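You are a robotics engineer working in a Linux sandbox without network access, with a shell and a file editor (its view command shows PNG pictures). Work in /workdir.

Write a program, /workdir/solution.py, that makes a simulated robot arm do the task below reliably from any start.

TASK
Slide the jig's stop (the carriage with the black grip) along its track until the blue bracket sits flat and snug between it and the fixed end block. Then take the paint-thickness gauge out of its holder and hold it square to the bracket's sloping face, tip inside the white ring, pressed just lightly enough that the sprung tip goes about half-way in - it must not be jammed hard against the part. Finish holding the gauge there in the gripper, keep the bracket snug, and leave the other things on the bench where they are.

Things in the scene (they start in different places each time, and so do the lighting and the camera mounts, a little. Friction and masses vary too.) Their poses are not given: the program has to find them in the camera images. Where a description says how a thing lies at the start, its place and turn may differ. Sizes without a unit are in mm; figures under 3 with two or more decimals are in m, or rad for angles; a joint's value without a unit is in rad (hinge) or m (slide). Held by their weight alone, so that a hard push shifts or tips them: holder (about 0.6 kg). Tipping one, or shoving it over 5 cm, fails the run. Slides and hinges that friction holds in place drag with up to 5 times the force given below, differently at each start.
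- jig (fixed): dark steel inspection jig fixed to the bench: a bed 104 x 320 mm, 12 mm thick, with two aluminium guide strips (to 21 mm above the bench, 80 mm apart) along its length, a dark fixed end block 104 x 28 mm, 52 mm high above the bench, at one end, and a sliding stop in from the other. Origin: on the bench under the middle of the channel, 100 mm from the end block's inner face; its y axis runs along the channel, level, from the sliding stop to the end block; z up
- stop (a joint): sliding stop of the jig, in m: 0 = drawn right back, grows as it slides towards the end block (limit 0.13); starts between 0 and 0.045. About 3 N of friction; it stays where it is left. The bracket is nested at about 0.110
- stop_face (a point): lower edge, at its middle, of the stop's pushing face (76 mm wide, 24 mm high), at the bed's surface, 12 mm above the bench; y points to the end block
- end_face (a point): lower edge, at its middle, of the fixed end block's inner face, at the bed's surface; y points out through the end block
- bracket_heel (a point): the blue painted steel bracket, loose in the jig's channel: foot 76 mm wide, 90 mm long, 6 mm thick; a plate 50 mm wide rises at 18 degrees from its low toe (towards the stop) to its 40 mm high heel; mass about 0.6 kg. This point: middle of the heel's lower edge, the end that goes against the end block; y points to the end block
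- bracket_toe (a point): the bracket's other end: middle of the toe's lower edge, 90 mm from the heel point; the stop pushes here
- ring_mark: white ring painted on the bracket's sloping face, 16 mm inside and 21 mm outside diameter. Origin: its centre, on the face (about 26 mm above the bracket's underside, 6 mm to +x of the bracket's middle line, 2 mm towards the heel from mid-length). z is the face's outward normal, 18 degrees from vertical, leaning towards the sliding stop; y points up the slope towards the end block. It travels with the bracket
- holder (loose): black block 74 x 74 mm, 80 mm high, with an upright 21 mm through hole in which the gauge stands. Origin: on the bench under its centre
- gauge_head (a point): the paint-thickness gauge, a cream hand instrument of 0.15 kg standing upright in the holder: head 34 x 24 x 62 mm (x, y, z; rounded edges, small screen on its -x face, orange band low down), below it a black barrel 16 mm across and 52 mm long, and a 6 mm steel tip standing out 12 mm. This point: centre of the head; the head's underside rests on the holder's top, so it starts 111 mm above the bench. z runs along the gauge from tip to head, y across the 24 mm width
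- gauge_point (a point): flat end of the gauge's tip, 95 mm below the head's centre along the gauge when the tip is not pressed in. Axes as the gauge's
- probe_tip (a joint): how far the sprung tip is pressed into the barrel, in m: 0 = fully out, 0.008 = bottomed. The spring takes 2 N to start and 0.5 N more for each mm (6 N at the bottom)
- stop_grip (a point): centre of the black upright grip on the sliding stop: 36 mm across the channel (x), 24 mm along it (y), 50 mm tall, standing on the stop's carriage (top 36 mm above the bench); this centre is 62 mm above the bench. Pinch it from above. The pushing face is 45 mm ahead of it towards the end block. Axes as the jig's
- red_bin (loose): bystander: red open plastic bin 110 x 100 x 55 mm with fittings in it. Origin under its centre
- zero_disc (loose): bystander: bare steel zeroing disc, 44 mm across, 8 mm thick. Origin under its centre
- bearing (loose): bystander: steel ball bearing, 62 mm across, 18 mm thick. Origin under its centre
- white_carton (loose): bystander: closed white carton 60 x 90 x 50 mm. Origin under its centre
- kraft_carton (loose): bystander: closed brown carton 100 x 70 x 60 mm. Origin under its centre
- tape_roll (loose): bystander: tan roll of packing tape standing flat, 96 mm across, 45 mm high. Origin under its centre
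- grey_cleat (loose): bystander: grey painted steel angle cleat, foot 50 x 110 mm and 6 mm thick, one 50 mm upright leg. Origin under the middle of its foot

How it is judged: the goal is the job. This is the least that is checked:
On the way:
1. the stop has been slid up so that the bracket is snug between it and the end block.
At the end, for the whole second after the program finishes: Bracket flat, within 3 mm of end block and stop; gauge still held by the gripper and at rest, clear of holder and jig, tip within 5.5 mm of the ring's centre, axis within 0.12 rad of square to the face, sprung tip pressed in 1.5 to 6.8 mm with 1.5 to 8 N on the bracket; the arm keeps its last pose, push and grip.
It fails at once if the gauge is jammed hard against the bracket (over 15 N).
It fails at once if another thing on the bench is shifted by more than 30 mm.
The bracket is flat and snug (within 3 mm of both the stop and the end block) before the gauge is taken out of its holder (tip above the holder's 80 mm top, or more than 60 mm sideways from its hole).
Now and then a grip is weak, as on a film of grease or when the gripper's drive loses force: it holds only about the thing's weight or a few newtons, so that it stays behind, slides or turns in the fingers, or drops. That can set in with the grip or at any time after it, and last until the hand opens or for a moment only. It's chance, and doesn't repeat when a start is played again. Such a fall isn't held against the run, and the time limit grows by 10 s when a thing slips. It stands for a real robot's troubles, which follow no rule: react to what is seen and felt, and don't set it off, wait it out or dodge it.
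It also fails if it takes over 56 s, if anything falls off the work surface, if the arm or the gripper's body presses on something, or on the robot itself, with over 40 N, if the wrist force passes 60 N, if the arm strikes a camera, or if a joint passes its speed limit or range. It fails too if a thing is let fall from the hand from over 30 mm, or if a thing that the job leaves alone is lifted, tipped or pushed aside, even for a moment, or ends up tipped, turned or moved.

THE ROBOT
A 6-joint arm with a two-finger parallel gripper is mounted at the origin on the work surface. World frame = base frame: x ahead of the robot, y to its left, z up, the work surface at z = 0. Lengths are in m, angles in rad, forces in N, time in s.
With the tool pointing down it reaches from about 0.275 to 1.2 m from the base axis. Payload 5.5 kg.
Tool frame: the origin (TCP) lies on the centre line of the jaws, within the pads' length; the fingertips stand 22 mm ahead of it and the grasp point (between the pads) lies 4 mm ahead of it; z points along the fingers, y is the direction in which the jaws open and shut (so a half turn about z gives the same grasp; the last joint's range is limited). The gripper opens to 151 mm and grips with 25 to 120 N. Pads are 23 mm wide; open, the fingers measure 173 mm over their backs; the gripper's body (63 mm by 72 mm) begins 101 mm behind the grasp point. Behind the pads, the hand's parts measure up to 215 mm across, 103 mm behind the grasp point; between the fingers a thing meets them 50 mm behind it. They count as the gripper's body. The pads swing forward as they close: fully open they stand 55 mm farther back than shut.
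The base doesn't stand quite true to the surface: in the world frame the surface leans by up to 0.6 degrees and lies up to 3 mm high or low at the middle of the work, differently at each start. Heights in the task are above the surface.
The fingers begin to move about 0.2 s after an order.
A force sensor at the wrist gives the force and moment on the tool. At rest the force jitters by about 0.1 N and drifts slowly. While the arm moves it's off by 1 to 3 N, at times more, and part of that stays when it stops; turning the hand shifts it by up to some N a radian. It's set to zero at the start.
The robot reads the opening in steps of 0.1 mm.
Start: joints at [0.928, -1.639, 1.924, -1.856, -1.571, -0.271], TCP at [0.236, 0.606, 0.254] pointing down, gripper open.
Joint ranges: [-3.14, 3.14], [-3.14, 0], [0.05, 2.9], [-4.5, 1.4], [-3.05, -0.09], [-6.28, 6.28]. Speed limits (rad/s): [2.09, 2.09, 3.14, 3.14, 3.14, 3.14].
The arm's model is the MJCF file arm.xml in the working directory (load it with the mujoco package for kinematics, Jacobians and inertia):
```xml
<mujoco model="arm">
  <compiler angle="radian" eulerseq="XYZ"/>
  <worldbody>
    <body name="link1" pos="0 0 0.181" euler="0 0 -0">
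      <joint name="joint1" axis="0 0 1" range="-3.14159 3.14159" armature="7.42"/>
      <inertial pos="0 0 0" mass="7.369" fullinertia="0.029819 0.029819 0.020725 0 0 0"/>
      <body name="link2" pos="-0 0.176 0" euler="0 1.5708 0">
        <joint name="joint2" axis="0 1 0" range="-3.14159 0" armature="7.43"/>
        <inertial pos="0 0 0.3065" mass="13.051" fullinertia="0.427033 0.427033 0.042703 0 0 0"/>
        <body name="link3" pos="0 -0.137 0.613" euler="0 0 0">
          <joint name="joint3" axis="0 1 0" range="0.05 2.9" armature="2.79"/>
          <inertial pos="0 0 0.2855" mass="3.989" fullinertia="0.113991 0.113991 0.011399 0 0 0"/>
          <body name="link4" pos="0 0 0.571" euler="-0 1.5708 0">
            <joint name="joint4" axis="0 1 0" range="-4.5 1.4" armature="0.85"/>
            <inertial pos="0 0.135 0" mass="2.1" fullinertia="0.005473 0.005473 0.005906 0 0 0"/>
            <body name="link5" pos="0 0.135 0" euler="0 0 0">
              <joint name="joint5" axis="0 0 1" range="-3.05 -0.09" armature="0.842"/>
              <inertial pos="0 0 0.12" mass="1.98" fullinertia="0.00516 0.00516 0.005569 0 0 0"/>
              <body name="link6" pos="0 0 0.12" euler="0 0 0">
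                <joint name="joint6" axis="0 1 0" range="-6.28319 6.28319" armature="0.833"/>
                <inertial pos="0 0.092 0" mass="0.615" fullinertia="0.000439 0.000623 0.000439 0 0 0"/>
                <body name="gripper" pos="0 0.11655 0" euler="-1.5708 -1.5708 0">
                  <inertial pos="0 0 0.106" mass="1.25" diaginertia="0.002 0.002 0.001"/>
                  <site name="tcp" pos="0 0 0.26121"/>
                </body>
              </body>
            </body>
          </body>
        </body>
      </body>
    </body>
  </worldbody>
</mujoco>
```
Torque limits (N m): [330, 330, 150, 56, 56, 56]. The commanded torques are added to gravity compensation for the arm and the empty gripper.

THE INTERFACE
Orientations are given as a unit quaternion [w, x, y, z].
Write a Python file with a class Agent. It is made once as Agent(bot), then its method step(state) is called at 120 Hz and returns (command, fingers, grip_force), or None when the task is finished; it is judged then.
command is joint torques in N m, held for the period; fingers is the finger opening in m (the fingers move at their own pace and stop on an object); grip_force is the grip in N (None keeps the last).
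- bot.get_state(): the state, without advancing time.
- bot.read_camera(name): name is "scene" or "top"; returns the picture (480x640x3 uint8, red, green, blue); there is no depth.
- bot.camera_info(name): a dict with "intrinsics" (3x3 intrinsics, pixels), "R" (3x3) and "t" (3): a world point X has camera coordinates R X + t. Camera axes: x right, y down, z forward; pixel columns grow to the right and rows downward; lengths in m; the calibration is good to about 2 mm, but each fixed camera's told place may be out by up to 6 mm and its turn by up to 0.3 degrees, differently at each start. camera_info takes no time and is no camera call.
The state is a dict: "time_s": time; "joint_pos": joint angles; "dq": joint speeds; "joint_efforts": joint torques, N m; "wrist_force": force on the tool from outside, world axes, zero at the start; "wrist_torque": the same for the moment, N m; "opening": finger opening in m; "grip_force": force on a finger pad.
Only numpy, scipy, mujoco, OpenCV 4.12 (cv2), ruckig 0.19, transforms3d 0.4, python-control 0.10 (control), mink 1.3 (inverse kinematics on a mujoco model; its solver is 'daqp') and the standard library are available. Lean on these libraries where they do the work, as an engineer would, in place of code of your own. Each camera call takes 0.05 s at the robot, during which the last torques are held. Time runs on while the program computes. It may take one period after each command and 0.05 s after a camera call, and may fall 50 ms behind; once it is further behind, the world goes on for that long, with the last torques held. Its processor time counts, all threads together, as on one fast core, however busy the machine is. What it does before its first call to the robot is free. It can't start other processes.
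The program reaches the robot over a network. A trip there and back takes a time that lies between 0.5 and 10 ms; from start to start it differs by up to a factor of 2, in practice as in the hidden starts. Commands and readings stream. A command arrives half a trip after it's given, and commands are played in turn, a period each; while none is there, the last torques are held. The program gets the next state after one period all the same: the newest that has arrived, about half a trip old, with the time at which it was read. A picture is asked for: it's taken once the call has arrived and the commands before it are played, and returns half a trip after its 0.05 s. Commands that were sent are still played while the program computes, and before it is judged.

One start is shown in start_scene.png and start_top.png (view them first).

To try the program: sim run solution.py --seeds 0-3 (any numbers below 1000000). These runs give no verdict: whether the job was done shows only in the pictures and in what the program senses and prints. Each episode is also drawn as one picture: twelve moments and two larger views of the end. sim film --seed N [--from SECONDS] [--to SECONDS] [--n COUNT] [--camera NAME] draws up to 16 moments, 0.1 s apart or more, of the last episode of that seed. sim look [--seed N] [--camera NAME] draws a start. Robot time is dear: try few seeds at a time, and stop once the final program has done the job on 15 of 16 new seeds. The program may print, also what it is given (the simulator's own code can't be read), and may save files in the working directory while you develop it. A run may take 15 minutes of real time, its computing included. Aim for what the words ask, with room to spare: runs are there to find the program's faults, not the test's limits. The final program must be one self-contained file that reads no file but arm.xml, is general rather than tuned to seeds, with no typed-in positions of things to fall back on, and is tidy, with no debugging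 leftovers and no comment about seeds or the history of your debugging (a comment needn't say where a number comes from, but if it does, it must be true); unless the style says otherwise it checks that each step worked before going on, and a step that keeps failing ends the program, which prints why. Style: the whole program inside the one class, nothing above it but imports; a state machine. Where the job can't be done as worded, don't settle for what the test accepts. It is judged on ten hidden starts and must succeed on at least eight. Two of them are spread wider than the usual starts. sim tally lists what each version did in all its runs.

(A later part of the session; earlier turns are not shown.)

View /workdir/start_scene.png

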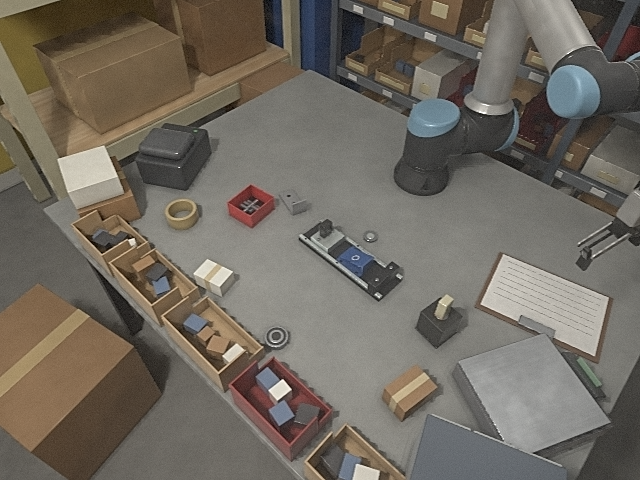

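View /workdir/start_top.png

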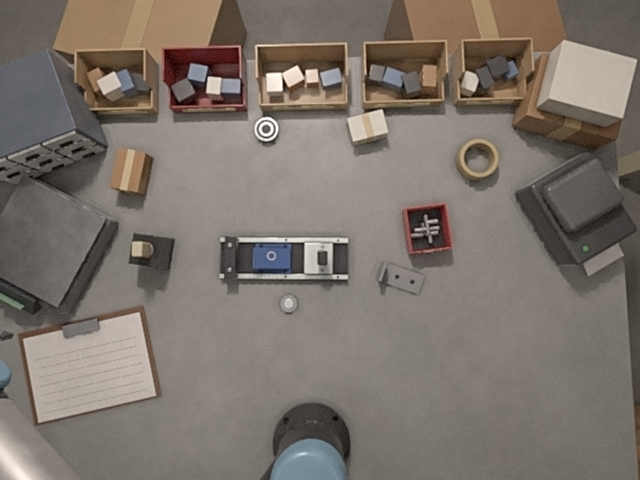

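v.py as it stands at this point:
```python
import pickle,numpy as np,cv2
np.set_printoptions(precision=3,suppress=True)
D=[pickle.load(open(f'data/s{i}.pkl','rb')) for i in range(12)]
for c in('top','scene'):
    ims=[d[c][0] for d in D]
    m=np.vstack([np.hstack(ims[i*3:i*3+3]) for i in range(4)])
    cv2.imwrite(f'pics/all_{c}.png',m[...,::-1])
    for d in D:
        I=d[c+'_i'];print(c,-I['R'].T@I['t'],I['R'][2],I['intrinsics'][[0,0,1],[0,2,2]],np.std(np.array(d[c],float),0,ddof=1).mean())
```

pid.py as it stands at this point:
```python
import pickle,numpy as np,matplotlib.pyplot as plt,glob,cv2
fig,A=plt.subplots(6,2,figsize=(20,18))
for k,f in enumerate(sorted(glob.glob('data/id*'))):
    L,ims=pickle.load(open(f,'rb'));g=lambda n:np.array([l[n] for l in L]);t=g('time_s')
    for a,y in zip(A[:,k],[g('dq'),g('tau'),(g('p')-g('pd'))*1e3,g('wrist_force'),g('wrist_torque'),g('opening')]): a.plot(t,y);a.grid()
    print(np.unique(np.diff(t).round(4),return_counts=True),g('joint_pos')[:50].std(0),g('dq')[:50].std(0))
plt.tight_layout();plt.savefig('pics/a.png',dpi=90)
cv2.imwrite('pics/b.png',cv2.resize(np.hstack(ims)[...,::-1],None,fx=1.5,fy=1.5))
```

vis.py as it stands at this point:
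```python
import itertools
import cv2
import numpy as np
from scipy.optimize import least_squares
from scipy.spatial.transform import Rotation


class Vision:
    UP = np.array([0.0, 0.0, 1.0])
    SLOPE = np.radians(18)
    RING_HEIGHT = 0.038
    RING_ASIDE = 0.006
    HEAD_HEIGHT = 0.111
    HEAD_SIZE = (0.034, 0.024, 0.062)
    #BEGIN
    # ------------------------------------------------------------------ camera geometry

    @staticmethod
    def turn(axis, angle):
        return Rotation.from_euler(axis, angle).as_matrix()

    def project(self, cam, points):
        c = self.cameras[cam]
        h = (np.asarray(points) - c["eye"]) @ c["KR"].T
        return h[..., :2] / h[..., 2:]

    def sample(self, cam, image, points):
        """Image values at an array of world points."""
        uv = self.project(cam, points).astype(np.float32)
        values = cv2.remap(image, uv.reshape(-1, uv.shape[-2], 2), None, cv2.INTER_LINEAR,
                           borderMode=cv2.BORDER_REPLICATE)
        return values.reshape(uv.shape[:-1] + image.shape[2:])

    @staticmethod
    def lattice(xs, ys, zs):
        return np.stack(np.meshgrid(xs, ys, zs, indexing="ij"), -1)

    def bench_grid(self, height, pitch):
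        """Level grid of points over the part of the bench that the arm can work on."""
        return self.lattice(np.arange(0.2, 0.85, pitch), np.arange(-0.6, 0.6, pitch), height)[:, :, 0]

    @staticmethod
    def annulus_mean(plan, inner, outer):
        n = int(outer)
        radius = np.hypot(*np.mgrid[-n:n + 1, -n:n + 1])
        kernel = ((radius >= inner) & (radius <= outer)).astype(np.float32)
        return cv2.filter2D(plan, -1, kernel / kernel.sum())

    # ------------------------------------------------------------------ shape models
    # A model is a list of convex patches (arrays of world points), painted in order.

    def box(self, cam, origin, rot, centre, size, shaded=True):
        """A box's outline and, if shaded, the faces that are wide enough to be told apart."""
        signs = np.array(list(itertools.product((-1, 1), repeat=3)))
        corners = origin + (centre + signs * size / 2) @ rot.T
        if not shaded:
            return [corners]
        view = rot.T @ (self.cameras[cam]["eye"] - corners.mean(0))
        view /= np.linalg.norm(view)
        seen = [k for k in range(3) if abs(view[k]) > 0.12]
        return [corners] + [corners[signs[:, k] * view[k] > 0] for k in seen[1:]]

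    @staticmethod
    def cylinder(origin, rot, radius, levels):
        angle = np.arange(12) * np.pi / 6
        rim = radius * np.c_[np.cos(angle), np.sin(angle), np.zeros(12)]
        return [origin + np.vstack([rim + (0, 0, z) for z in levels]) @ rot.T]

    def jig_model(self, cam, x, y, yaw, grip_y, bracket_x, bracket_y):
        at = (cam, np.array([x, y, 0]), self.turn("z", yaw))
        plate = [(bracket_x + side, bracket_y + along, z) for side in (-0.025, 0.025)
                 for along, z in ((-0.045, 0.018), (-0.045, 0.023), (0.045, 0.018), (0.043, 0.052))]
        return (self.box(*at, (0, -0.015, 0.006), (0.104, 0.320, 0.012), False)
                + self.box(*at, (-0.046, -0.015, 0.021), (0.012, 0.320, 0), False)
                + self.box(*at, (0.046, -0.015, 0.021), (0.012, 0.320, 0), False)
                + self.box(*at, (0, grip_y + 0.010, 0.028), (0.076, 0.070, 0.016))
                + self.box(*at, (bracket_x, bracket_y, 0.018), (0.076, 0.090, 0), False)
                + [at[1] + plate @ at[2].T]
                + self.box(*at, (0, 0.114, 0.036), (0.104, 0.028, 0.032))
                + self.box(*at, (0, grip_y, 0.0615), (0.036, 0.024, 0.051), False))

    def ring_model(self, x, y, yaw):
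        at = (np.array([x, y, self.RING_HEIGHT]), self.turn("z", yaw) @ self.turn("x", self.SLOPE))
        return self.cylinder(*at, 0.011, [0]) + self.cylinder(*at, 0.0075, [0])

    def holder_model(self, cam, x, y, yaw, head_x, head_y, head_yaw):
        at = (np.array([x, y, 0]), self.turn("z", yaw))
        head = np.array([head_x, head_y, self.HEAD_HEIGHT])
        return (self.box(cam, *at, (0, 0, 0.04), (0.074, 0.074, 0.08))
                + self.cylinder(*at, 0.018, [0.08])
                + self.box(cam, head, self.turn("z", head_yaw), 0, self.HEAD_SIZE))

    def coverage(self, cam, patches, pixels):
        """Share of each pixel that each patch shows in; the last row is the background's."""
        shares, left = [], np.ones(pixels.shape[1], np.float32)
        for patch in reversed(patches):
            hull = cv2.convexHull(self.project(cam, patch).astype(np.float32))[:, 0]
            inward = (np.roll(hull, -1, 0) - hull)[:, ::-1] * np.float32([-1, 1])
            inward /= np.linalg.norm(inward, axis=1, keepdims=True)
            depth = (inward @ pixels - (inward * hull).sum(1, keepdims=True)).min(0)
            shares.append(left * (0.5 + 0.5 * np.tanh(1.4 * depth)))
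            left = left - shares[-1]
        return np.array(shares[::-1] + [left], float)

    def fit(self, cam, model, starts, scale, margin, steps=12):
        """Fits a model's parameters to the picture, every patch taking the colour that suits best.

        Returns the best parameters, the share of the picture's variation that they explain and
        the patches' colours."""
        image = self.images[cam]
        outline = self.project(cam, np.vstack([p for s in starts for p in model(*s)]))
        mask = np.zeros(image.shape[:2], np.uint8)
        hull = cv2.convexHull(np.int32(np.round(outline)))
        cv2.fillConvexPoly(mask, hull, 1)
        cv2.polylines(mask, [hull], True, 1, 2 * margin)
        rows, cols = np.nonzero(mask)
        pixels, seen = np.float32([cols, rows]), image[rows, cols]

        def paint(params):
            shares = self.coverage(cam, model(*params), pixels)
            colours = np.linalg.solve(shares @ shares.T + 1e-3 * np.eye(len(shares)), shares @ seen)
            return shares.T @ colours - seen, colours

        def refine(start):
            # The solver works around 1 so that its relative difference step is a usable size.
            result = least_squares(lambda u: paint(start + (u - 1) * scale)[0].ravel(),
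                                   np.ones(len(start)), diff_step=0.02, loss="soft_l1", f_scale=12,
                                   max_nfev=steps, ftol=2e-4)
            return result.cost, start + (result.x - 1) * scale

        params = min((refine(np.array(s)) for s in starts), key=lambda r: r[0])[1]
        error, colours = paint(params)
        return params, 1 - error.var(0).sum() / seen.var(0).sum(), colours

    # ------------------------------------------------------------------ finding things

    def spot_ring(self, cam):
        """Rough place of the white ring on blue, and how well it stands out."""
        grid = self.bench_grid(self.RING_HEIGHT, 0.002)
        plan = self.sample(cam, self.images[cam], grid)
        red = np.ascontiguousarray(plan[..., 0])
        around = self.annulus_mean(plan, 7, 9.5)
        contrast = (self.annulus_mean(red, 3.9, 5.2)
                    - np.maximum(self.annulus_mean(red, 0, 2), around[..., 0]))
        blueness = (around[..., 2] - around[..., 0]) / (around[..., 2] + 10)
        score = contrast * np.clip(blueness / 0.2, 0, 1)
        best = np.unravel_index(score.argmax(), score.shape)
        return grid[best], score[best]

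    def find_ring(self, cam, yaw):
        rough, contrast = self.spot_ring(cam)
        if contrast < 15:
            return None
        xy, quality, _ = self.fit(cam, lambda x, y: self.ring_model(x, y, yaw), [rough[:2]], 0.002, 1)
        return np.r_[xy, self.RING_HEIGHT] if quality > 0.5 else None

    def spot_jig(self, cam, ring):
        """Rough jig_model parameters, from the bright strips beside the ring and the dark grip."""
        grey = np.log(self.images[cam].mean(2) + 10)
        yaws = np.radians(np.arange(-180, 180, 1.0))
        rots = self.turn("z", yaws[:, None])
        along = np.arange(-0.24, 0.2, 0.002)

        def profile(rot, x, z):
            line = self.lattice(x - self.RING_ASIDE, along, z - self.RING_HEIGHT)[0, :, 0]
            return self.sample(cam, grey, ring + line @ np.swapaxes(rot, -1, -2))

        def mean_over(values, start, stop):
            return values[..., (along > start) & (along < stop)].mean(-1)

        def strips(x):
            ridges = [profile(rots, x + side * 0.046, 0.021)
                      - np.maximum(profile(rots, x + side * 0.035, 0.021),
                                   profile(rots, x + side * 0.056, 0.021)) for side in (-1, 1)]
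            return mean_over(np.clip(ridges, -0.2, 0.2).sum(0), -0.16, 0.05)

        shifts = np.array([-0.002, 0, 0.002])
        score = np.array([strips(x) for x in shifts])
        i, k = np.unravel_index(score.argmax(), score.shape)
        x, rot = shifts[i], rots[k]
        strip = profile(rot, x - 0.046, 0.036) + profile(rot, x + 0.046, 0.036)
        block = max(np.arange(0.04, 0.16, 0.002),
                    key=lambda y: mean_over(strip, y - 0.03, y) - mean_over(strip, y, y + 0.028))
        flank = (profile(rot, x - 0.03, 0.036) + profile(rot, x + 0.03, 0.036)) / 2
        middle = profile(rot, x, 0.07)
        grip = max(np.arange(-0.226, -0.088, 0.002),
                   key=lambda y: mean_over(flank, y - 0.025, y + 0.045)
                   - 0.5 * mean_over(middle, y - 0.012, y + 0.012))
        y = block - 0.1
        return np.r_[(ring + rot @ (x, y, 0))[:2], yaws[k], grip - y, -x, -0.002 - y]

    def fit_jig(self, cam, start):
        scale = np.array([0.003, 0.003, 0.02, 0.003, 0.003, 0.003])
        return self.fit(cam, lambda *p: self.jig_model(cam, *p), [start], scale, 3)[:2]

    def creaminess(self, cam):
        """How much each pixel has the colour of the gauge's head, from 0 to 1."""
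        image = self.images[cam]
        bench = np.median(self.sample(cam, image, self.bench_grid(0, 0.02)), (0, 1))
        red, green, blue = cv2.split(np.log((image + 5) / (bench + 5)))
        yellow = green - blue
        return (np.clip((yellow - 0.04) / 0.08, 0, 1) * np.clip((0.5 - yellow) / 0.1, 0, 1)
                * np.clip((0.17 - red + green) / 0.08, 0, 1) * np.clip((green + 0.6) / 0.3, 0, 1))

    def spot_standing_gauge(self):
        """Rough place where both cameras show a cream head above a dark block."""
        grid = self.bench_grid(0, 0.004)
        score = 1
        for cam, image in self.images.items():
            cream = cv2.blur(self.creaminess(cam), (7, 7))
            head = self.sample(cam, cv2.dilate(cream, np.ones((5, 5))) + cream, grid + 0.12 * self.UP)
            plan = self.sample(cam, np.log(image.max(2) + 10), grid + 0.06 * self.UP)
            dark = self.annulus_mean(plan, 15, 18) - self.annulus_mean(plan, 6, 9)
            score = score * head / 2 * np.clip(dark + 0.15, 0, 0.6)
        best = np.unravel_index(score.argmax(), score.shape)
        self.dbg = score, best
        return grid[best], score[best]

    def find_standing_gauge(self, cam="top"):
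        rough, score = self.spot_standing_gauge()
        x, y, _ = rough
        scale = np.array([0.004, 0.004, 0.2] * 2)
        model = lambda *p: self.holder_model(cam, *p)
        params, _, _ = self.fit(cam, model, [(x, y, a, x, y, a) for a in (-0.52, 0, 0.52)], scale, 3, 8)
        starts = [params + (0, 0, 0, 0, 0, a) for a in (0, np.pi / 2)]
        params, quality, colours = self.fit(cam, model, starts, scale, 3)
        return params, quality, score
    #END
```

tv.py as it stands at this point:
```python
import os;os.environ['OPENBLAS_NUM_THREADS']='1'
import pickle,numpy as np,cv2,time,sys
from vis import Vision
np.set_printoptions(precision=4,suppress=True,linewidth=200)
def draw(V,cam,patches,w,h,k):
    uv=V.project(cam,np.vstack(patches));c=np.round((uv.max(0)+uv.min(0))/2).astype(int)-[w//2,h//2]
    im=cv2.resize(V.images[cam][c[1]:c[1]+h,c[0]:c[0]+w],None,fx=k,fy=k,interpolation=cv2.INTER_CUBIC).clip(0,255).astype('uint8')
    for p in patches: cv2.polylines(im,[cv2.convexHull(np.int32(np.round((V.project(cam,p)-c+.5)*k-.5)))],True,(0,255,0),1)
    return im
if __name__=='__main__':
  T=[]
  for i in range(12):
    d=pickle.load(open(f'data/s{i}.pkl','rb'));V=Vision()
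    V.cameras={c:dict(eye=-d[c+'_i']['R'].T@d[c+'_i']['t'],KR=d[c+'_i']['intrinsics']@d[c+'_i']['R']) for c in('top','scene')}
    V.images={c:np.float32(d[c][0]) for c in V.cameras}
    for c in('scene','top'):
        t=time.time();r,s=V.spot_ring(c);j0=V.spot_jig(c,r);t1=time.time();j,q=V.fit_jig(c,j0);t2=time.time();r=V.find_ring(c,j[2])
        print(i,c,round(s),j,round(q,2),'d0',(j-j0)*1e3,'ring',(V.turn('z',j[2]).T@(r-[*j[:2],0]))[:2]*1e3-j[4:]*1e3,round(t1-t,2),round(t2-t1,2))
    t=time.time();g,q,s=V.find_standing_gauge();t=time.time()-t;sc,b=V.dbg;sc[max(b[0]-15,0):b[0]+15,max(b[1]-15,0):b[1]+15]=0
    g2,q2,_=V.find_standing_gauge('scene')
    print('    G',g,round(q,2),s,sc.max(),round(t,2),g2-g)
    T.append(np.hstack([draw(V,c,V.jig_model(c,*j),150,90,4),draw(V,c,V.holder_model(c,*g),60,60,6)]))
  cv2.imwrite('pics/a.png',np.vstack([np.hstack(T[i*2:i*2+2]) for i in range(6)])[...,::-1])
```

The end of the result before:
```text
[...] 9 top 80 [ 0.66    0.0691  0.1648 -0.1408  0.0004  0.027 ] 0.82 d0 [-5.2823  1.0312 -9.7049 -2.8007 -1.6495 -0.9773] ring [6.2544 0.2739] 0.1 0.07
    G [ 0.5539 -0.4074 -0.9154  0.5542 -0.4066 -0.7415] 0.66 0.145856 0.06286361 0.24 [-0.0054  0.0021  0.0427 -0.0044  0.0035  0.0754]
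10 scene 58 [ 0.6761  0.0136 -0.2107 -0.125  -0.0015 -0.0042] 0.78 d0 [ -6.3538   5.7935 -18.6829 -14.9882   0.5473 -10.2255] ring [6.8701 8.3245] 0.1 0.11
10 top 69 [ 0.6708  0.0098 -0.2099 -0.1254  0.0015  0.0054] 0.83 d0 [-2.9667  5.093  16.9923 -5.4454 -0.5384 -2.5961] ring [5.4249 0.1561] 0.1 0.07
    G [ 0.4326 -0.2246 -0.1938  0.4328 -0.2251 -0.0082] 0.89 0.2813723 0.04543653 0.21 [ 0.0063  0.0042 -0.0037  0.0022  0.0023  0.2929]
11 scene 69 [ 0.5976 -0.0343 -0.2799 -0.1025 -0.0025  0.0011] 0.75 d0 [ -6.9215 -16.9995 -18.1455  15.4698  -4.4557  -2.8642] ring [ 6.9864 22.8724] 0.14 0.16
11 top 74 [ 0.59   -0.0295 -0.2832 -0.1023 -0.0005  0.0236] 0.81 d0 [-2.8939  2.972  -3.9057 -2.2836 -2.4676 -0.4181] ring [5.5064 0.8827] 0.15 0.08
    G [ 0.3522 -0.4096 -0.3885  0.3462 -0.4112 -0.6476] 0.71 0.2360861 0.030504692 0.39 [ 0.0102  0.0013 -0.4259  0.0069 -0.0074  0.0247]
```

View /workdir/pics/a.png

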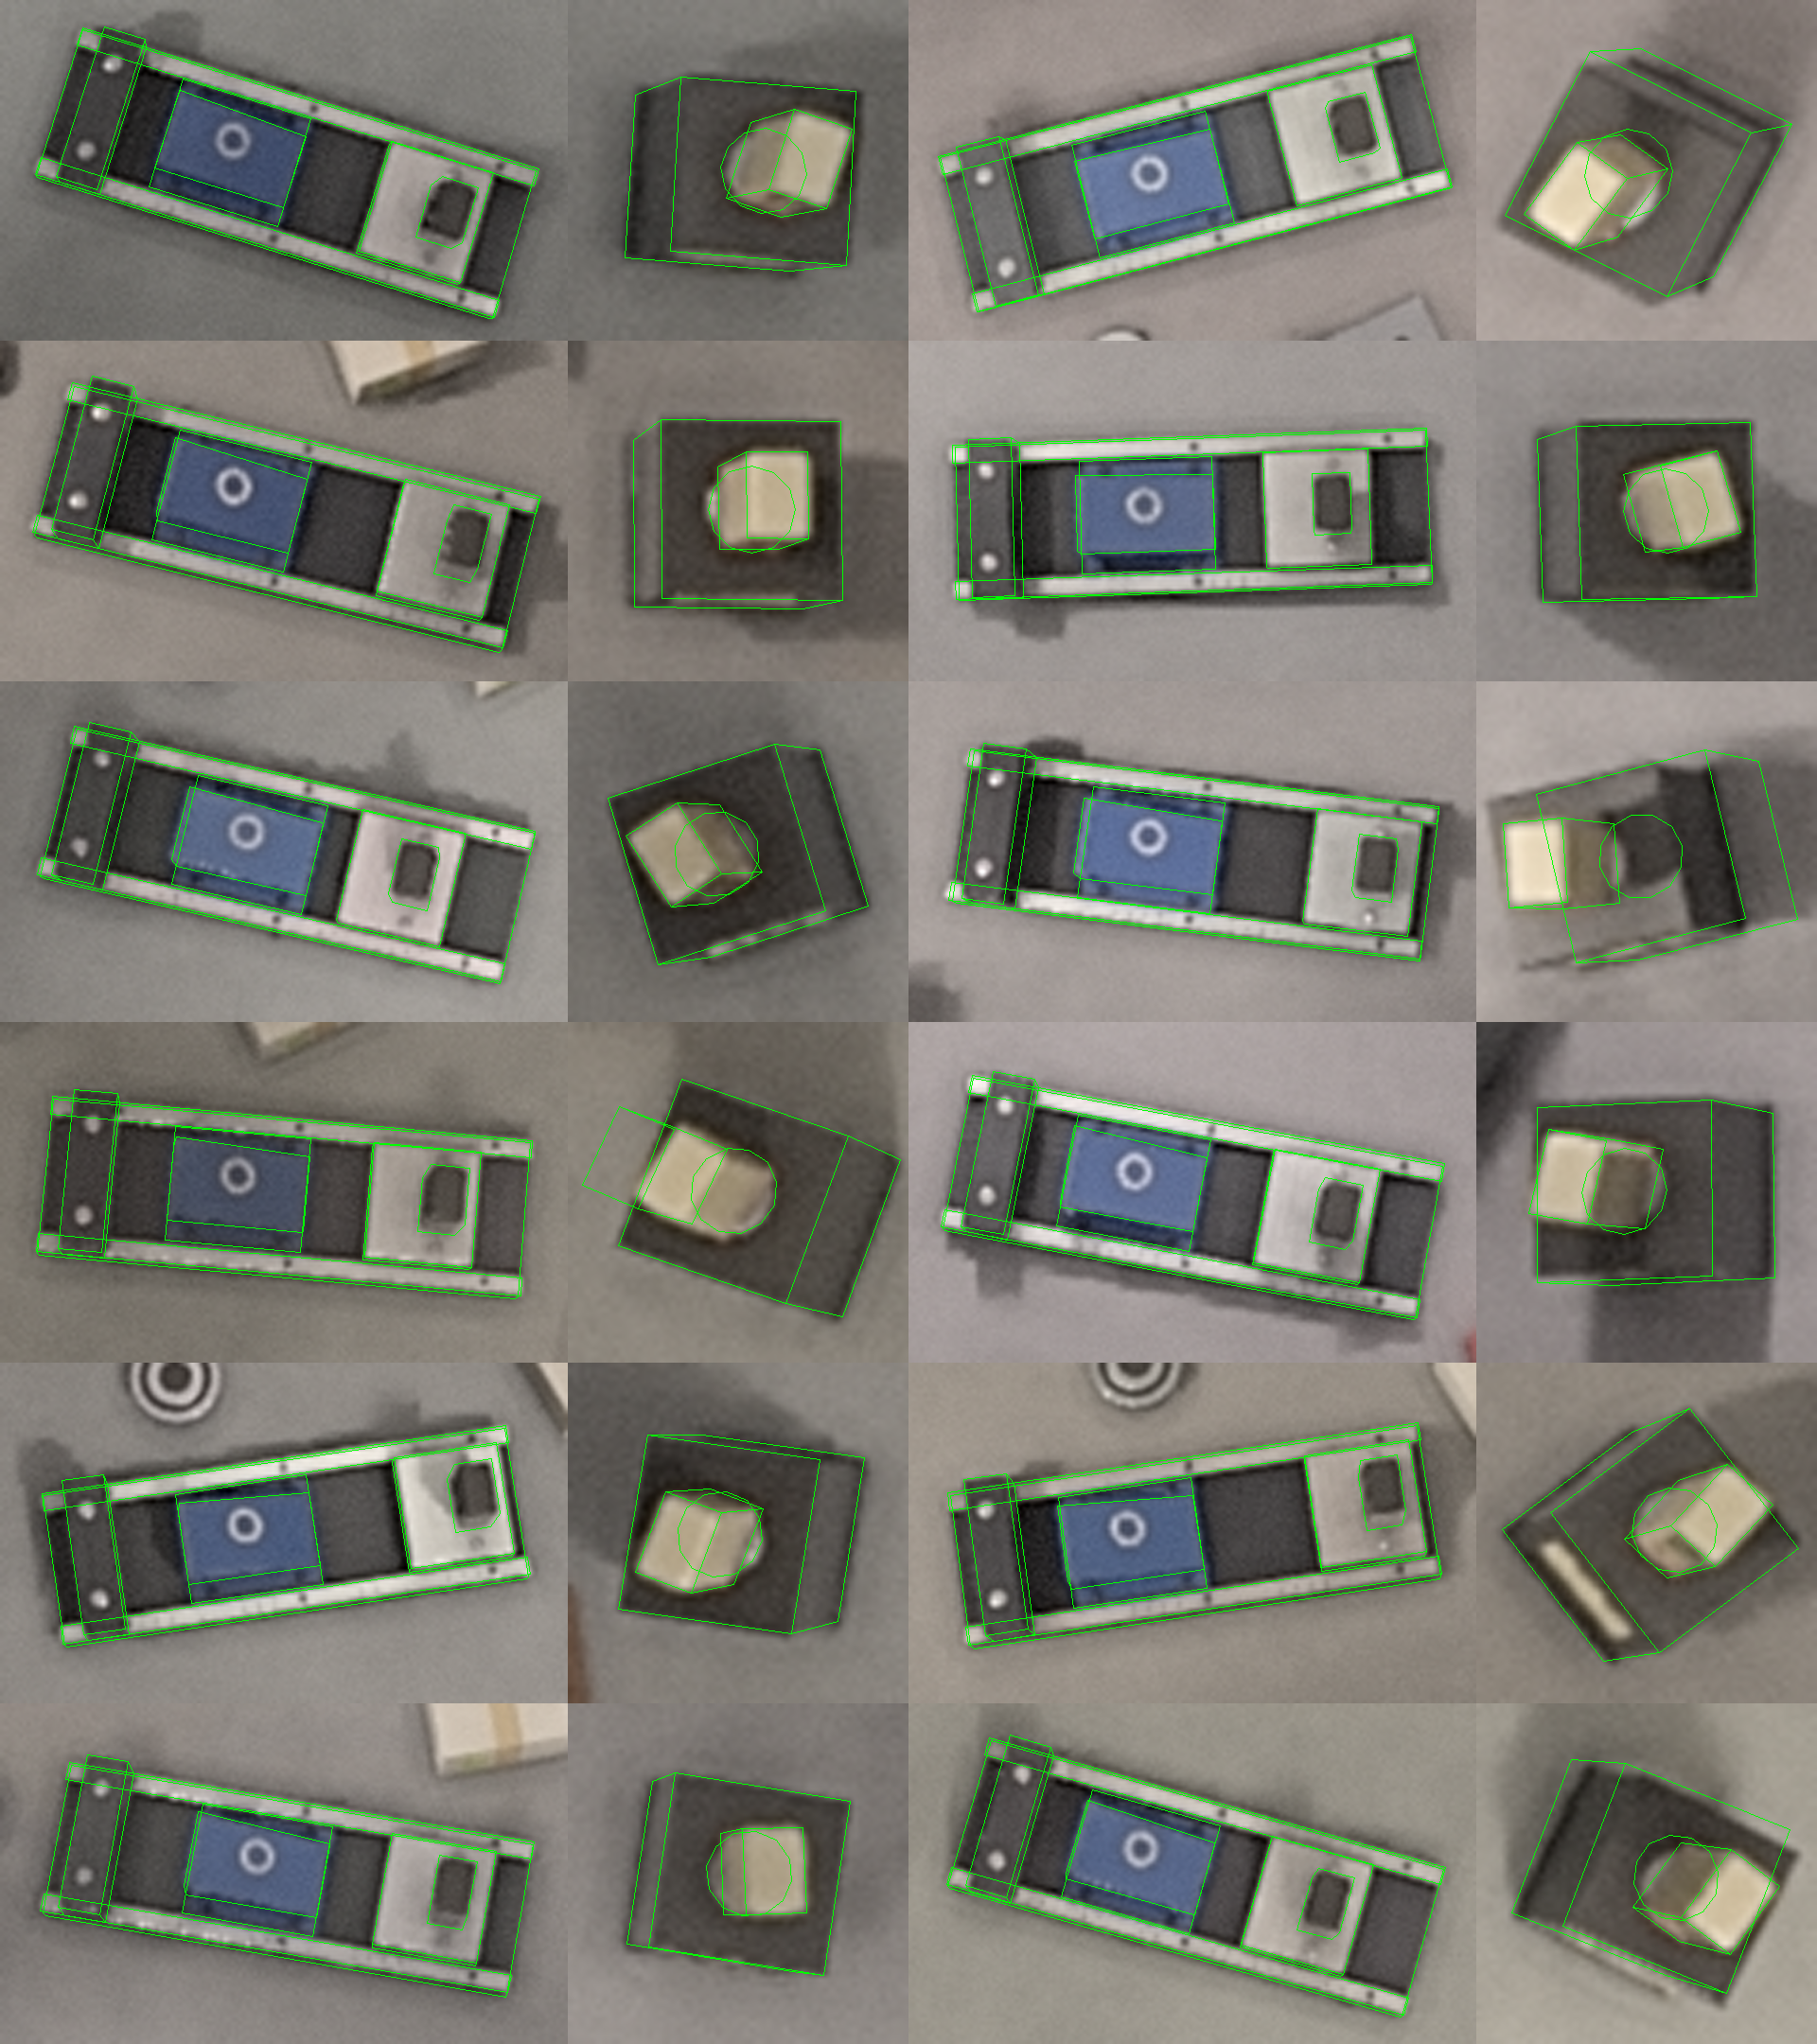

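```bash
cd /workdir; sed -i 's/(ring + rot @ (x, y, 0))/(ring + rot @ (x - self.RING_ASIDE, y, 0))/' vis.py
cat > tg.py <<'E'
from tv import *
P=[];Q=[];T=[]
for i in range(12):
    d=pickle.load(open(f'data/s{i}.pkl','rb'));V=self=Vision()
    V.cameras={c:dict(eye=-d[c+'_i']['R'].T@d[c+'_i']['t'],KR=d[c+'_i']['intrinsics']@d[c+'_i']['R']) for c in('top','scene')}
    V.images={c:np.float32(np.mean(d[c],0)) for c in V.cameras};cam='top'
    r,s=V.spot_ring(cam);j,q=V.fit_jig(cam,V.spot_jig(cam,r))
    def model(x,y,yaw,grip_y,bracket_x,bracket_y,by,sw,cl,cw,gx,gy,si,bl):
        at = (cam, np.array([x, y, 0]), self.turn("z", yaw))
        plate = [(bracket_x + side, bracket_y + along, z) for side in (-0.025, 0.025)
                 for along, z in ((-0.045, 0.018), (-0.045, 0.023), (0.045, 0.018), (0.043, 0.052))]
        return (self.box(*at, (0, by, 0.006), (0.104, bl, 0.012), False)
                + self.box(*at, (-si-sw/2, by, 0.021), (sw, bl, 0), False)
                + self.box(*at, (si+sw/2, by, 0.021), (sw, bl, 0), False)
                + self.box(*at, (0, grip_y + .045-cl/2, 0.036), (cw, cl, 0),False)
                + self.box(*at, (bracket_x, bracket_y, 0.018), (0.076, 0.090, 0), False)
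                + [at[1] + plate @ at[2].T]
                + self.box(*at, (0, 0.114, 0.036), (0.104, 0.028, 0.032),False)
                + self.box(*at, (gx, grip_y+gy, 0.0615), (0.036, 0.024, 0.051), False))
    p,q,_=V.fit(cam,model,[np.r_[j,-.015,.011,.07,.076,0,0,.04,.32]],np.r_[.003,.003,.02,[.003]*11],3,30)
    r=V.find_ring(cam,p[2]);R=V.turn('z',p[2]);rr=(R.T@(r-[*p[:2],0]))[:2]-p[4:6]
    print(p[3:]*1e3,q,rr*1e3);P.append(np.r_[p,rr])
    g=V.lattice(np.arange(.07,-.07,-.0004),np.arange(.16,-.2,-.0004),.021)[:,:,0];T.append(V.sample(cam,V.images[cam],g@R.T+[*p[:2],0]))
print(np.mean(P,0)[6:]*1e3,np.std(P,0)[6:]*1e3)
cv2.imwrite('pics/a.png',np.mean(T,0)[...,::-1])
E
python tg.py
```

View /workdir/pics/a.png

```text
[-120.0524    1.3078   24.7921  -15.0843   11.232    70.6152   75.5933    0.879    -0.55     39.9193  320.433 ] 0.8576497291908118 [5.7701 0.3379]
[-119.0202   -0.0777   13.725   -14.9714   10.6246   69.5787   74.1056    0.933    -0.0421   40.0908  319.9124] 0.834682042937722 [ 5.8824 -0.5178]
[-131.3566    1.1568   20.7057  -18.6217   11.3177   70.9863   77.3261   -0.2555   -2.8323   39.876   327.059 ] 0.8239181646707144 [ 5.668  -0.3153]
[-110.683     0.7138   14.0466  -16.3554   11.1737   68.8207   74.6988   -1.3567   -1.565    39.9836  320.7684] 0.7462965067825608 [ 4.7173 -0.1532]
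[-104.1238    0.721    11.711   -12.4333   11.3143   70.117    75.232     3.4868    1.0136   39.6214  318.9286] 0.839935019177762 [5.7168 1.075 ]
[-140.1044   -0.8644   14.4824  -17.2198   11.2736   69.332    74.637     2.3162   -2.0356   39.6044  326.9165] 0.7614122170996322 [ 6.3441 -0.551 ]
[-114.5882    2.5389   16.6346  -14.4767   11.5149   70.2484   76.0215    1.9297    0.8426   39.6728  319.5594] 0.8590033592649108 [5.3703 0.8129]
[-107.6464    1.3969   25.278   -14.635    11.1189   69.4729   74.9425   -2.1323   -1.0821   39.9342  320.3624] 0.7578404135298494 [ 4.7303 -0.4952]
[-139.7539    0.7769   10.2602  -13.8      11.6201   70.3339   75.7589    1.6061    1.2823   39.5417  322.9413] 0.8205967604913704 [6.378 1.426]
[-141.102     0.6313   26.4606  -16.5621   11.351    70.0999   76.0439   -0.5527   -1.3567   39.6408  324.1475] 0.8270343086602923 [6.2062 0.2448]
[-125.0181    1.7835    5.7573  -13.9541   11.3526   69.8678   75.366     0.3995   -0.418    39.6275  321.1671] 0.846354269871706 [5.1981 0.2039]
[-101.1066   -0.1994   24.9951  -12.7853   11.1362   69.9686   75.3896    0.2031    0.897    39.7679  320.1481] 0.8283740085354292 [5.4718 0.8911]
[-15.0749  11.2525  69.9534  75.4263   0.6214  -0.4872  39.7734 321.862    5.6211   0.2466] [1.7487 0.2353 0.5651 0.7988 1.5219 1.2729 0.1725 2.6702 0.5334 0.65  ]
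[ WARN:0@6.385] global loadsave.cpp:1063 imwrite_ Unsupported depth image for selected encoder is fallbacked to CV_8U.
```

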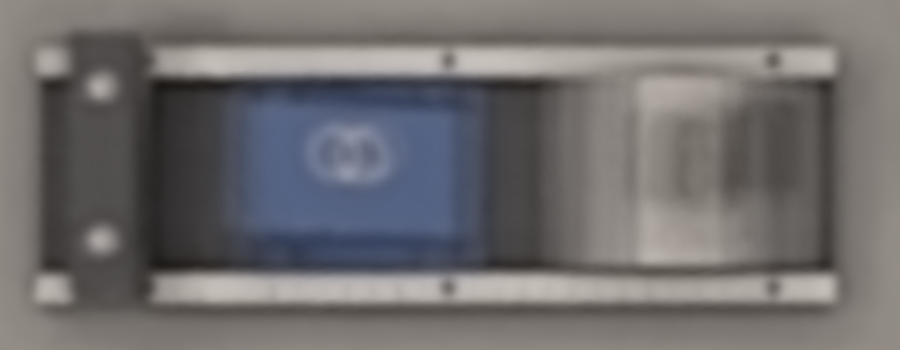

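```bash
cd /workdir; python - <<'E'
s=open('vis.py').read()
a=s.index('    def fit(self');b=s.index('    # ------------------------------------------------------------------ finding things')
s=s[:a]+'''    def window(self, cam, patches, margin):
        """The pixels within a margin of the patches' outline, and their colours."""
        mask = np.zeros(self.images[cam].shape[:2], np.uint8)
        hull = cv2.convexHull(np.int32(np.round(self.project(cam, np.vstack(patches)))))
        cv2.fillConvexPoly(mask, hull, 1)
        cv2.polylines(mask, [hull], True, 1, 2 * margin)
        rows, cols = np.nonzero(mask)
        return np.float32([cols, rows]), self.images[cam][rows, cols]

    def fit(self, cams, model, starts, scale, margin=3, steps=12):
        """Fits a model's parameters to the pictures, every patch taking the colour that suits best.

        Returns the parameters and the share of the pictures' variance that they explain."""
        windows = {cam: self.window(cam, [p for s in starts for p in model(cam, *s)], margin)
                   for cam in cams}

        def misfit(params):
            errors = []
            for cam, (pixels, seen) in windows.items():
                shares = self.coverage(cam, model(cam, *params), pixels)
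                colours = np.linalg.solve(shares @ shares.T + 1e-3 * np.eye(len(shares)), shares @ seen)
                errors.append(shares.T @ colours - seen)
            return np.vstack(errors).ravel()

        params = self.minimise(misfit, starts, scale, 12, steps)
        variance = sum(len(seen) * seen.var(0).sum() for _, seen in windows.values())
        return params, 1 - np.sum(misfit(params) ** 2) / variance

    @staticmethod
    def minimise(misfit, starts, scale, outlier, steps):
        """Best of the robust least-squares fits from several starts."""
        results = []
        for start in np.array(starts, float):
            # The solver works around 1, which makes its relative difference step a usable size.
            found = least_squares(lambda u: misfit(start + (u - 1) * 10 * scale), np.ones(len(start)),
                                  diff_step=0.003, loss="soft_l1", f_scale=outlier, max_nfev=steps,
                                  ftol=1e-4)
            results.append((found.cost, start + (found.x - 1) * 10 * scale))
        return min(results, key=lambda r: r[0])[1]

'''+s[b:]
s=s.replace('def ring_model(self, x, y, yaw)','def ring_model(self, x, y, yaw)')
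s=s.replace('xy, quality, _ = self.fit(cam, lambda x, y:','xy, quality = self.fit([cam], lambda _, x, y:')
s=s.replace('(0.036, 0.024, 0.051), False)','(0.036, 0.024, 0.051))')
a=s.index('    def fit_jig');b=s.index('    def creaminess')
s=s[:a]+'''    def fit_jig(self, start):
        """Refined jig_model parameters from the top picture, or None."""
        scale = np.array([0.003, 0.003, 0.02, 0.003, 0.003, 0.003])
        params, quality = self.fit(["top"], self.jig_model, [start], scale)
        return params if quality > 0.5 else None

'''+s[b:]
a=s.index('    def holder_model');b=s.index('    def coverage')
s=s[:a]+'''    def holder_model(self, cam, top_x, top_y, scene_x, scene_y, yaw, head_yaw):
        """Holder and gauge. Each camera gets a place of its own, as they disagree a little."""
        origin = np.array([top_x, top_y, 0] if cam == "top" else [scene_x, scene_y, 0])
        rot = self.turn("z", yaw)
        return (self.box(cam, origin, rot, (0, 0, 0.04), (0.074, 0.074, 0.08))
                + self.cylinder(origin, rot, 0.019, [0.081])
                + self.box(cam, origin, self.turn("z", head_yaw), (0, 0, self.HEAD_HEIGHT), self.HEAD_SIZE))

'''+s[b:]
a=s.index('    def find_standing_gauge');b=s.index('    #END')
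s=s[:a]+'''    def find_standing_gauge(self):
        """Centre and yaw of the head of the gauge in its holder, or None."""
        rough, score = self.spot_standing_gauge()
        if score < 0.04:
            return None
        places = []
        for cam in ("top", "scene"):
            near = rough + self.lattice(*[np.arange(-0.036, 0.037, 0.002)] * 2, self.HEAD_HEIGHT + 0.004)[:, :, 0]
            weight = self.sample(cam, self.creaminess(cam), near) ** 2 + 1e-6
            places += list(np.average(near.reshape(-1, 3), 0, weight.ravel())[:2])
        scale = np.array([0.003] * 4 + [0.15] * 2)
        starts = [places + [yaw, yaw] for yaw in (-0.52, 0, 0.52)]
        params, _ = self.fit(self.cameras, self.holder_model, starts, scale, steps=7)
        starts = [params + (0, 0, 0, 0, 0, turn) for turn in (-1.05, 0, 1.05)]
        params, quality = self.fit(self.cameras, self.holder_model, starts, scale, steps=10)
        self.dbg2 = params, quality, params[:4] - places
        return (np.r_[params[:2], self.HEAD_HEIGHT], params[5]) if quality > 0.5 else None
'''+s[b:]
open('vis.py','w').write(s)
t=open('tv.py').read()
t=t[:t.index("    for c in('scene','top'):")]+'''    c='top';r,s=V.spot_ring(c);j0=V.spot_jig(c,r);j=V.fit_jig(j0);print(i,j,(j-j0)*1e3)
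    t=time.time();V.find_standing_gauge();t=time.time()-t;g=V.dbg2[0];print('   ',V.dbg2,t)
    T.append(np.hstack([draw(V,c,V.holder_model(c,*g),60,60,5) for c in V.cameras]))
  cv2.imwrite('pics/a.png',np.vstack([np.hstack(T[i*3:i*3+3]) for i in range(4)])[...,::-1])
'''
open('tv.py','w').write(t)
E
python tv.py
```

View /workdir/pics/a.png

```text
0 [ 0.5628 -0.0905 -0.2936 -0.12    0.0011  0.0251] [ 2.0608  0.0536  3.14   -1.9584 -0.8848  1.1111]
    (array([ 0.5027, -0.3825,  0.5025, -0.3827, -0.0871, -0.2957]), np.float64(0.8437603017772378), array([-0.0005,  0.0001, -0.001 , -0.0029])) 0.4397130012512207
1 [ 0.4811  0.0438  0.2716 -0.1185 -0.0004  0.0143] [ 2.4069  3.3356 -7.615  -2.5132 -2.435   0.2878]
    (array([ 0.3487,  0.304 ,  0.36  ,  0.3017, -0.455 , -0.6019]), np.float64(0.8063238874322064), array([ 0.0003, -0.0017, -0.0005,  0.0005])) 0.49959588050842285
2 [ 0.6662 -0.0314 -0.2478 -0.1308  0.0007  0.022 ] [ 2.2038  3.8877 -3.4399 -4.8145 -1.2597 -2.0277]
    (array([ 0.5074, -0.2626,  0.5054, -0.2556, -0.0129, -0.0078]), np.float64(0.8528928859585758), array([-0.0012,  0.0003,  0.0013,  0.001 ])) 0.5090365409851074
3 [ 0.5238  0.0743  0.0496 -0.1097  0.0005  0.0151] [  2.4077   4.7883 -20.1967  -3.7453  -1.4542  -2.8795]
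    (array([ 0.4902, -0.3457,  0.4969, -0.3389,  0.0148,  0.343 ]), np.float64(0.8571266364391906), array([-0.0004,  0.0008,  0.004 ,  0.0048])) 0.33091163635253906
4 [ 0.6233  0.0936 -0.2543 -0.105   0.0002  0.0106] [ 2.9666  3.1517 -9.9954 -4.9528 -1.7895 -3.4431]
    (array([0.4428, 0.299 , 0.4337, 0.2983, 0.2877, 0.5466]), np.float64(0.812429760082732), array([-0.0014, -0.0024,  0.0002,  0.0029])) 0.3788878917694092
5 [ 0.586   0.1443 -0.1306 -0.14   -0.0011  0.0145] [ 0.7201  5.3058  8.9887 -4.0248 -1.1433 -3.4594]
    (array([0.4488, 0.3773, 0.4469, 0.376 , 0.2173, 0.1126]), np.float64(0.7386192871121224), array([-0.0008,  0.0007, -0.0004,  0.003 ])) 0.38498568534851074
6 [ 0.6078 -0.0576 -0.0716 -0.1146  0.0019  0.0165] [ 1.5403  1.6645 15.7092 -2.6103 -0.1162 -1.522 ]
    (array([ 0.5459,  0.3667,  0.5492,  0.3669, -0.3092, -0.5031]), np.float64(0.7563039120402435), array([-0.    , -0.0007, -0.001 ,  0.0011])) 0.4545598030090332
7 [ 0.5577 -0.0362 -0.162  -0.1075  0.0013  0.0253] [ 1.9972  2.186  -4.9076 -3.5266 -0.7413 -0.6933]
    (array([ 0.4351,  0.4173,  0.43  ,  0.4231,  0.0517, -0.1889]), np.float64(0.7389823292332984), array([-0.0024, -0.0055, -0.0044,  0.0024])) 0.3297007083892822
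8 [ 0.6342 -0.0072  0.1705 -0.1393  0.0005  0.0102] [ 0.4729 -0.2295 30.8729  0.7061 -1.5235  0.2138]
    (array([ 0.3705,  0.3252,  0.3811,  0.3265, -0.1154, -0.3148]), np.float64(0.8042142866665893), array([ 0.0016, -0.0007,  0.0108,  0.0037])) 0.3843550682067871
9 [ 0.66    0.0692  0.1646 -0.1407  0.0003  0.027 ] [ 0.6403  2.0919 -9.9254 -2.687  -1.6575 -0.9911]
    (array([ 0.5541, -0.4066,  0.5484, -0.4045, -0.8886, -0.72  ]), np.float64(0.7257372750586202), array([ 0.    ,  0.0011, -0.0022,  0.0001])) 0.2969396114349365
10 [ 0.6709  0.0099 -0.2104 -0.1255  0.0014  0.0053] [ 2.9334  3.8378 16.4703 -5.5215 -0.5935 -2.6925]
    (array([ 0.4327, -0.2249,  0.4385, -0.2205, -0.1956, -0.0004]), np.float64(0.8630933837930135), array([-0.0003,  0.0012,  0.0019, -0.0004])) 0.3273952007293701
11 [ 0.59   -0.0293 -0.2833 -0.1023 -0.0004  0.0234] [ 2.8746  1.4892 -4.0475 -2.3498 -2.403  -0.583 ]
    (array([ 0.3473, -0.4106,  0.3572, -0.4173, -0.4843, -0.6208]), np.float64(0.739366707245973), array([-0.0002,  0.0009,  0.0012, -0.001 ])) 0.3714151382446289
```

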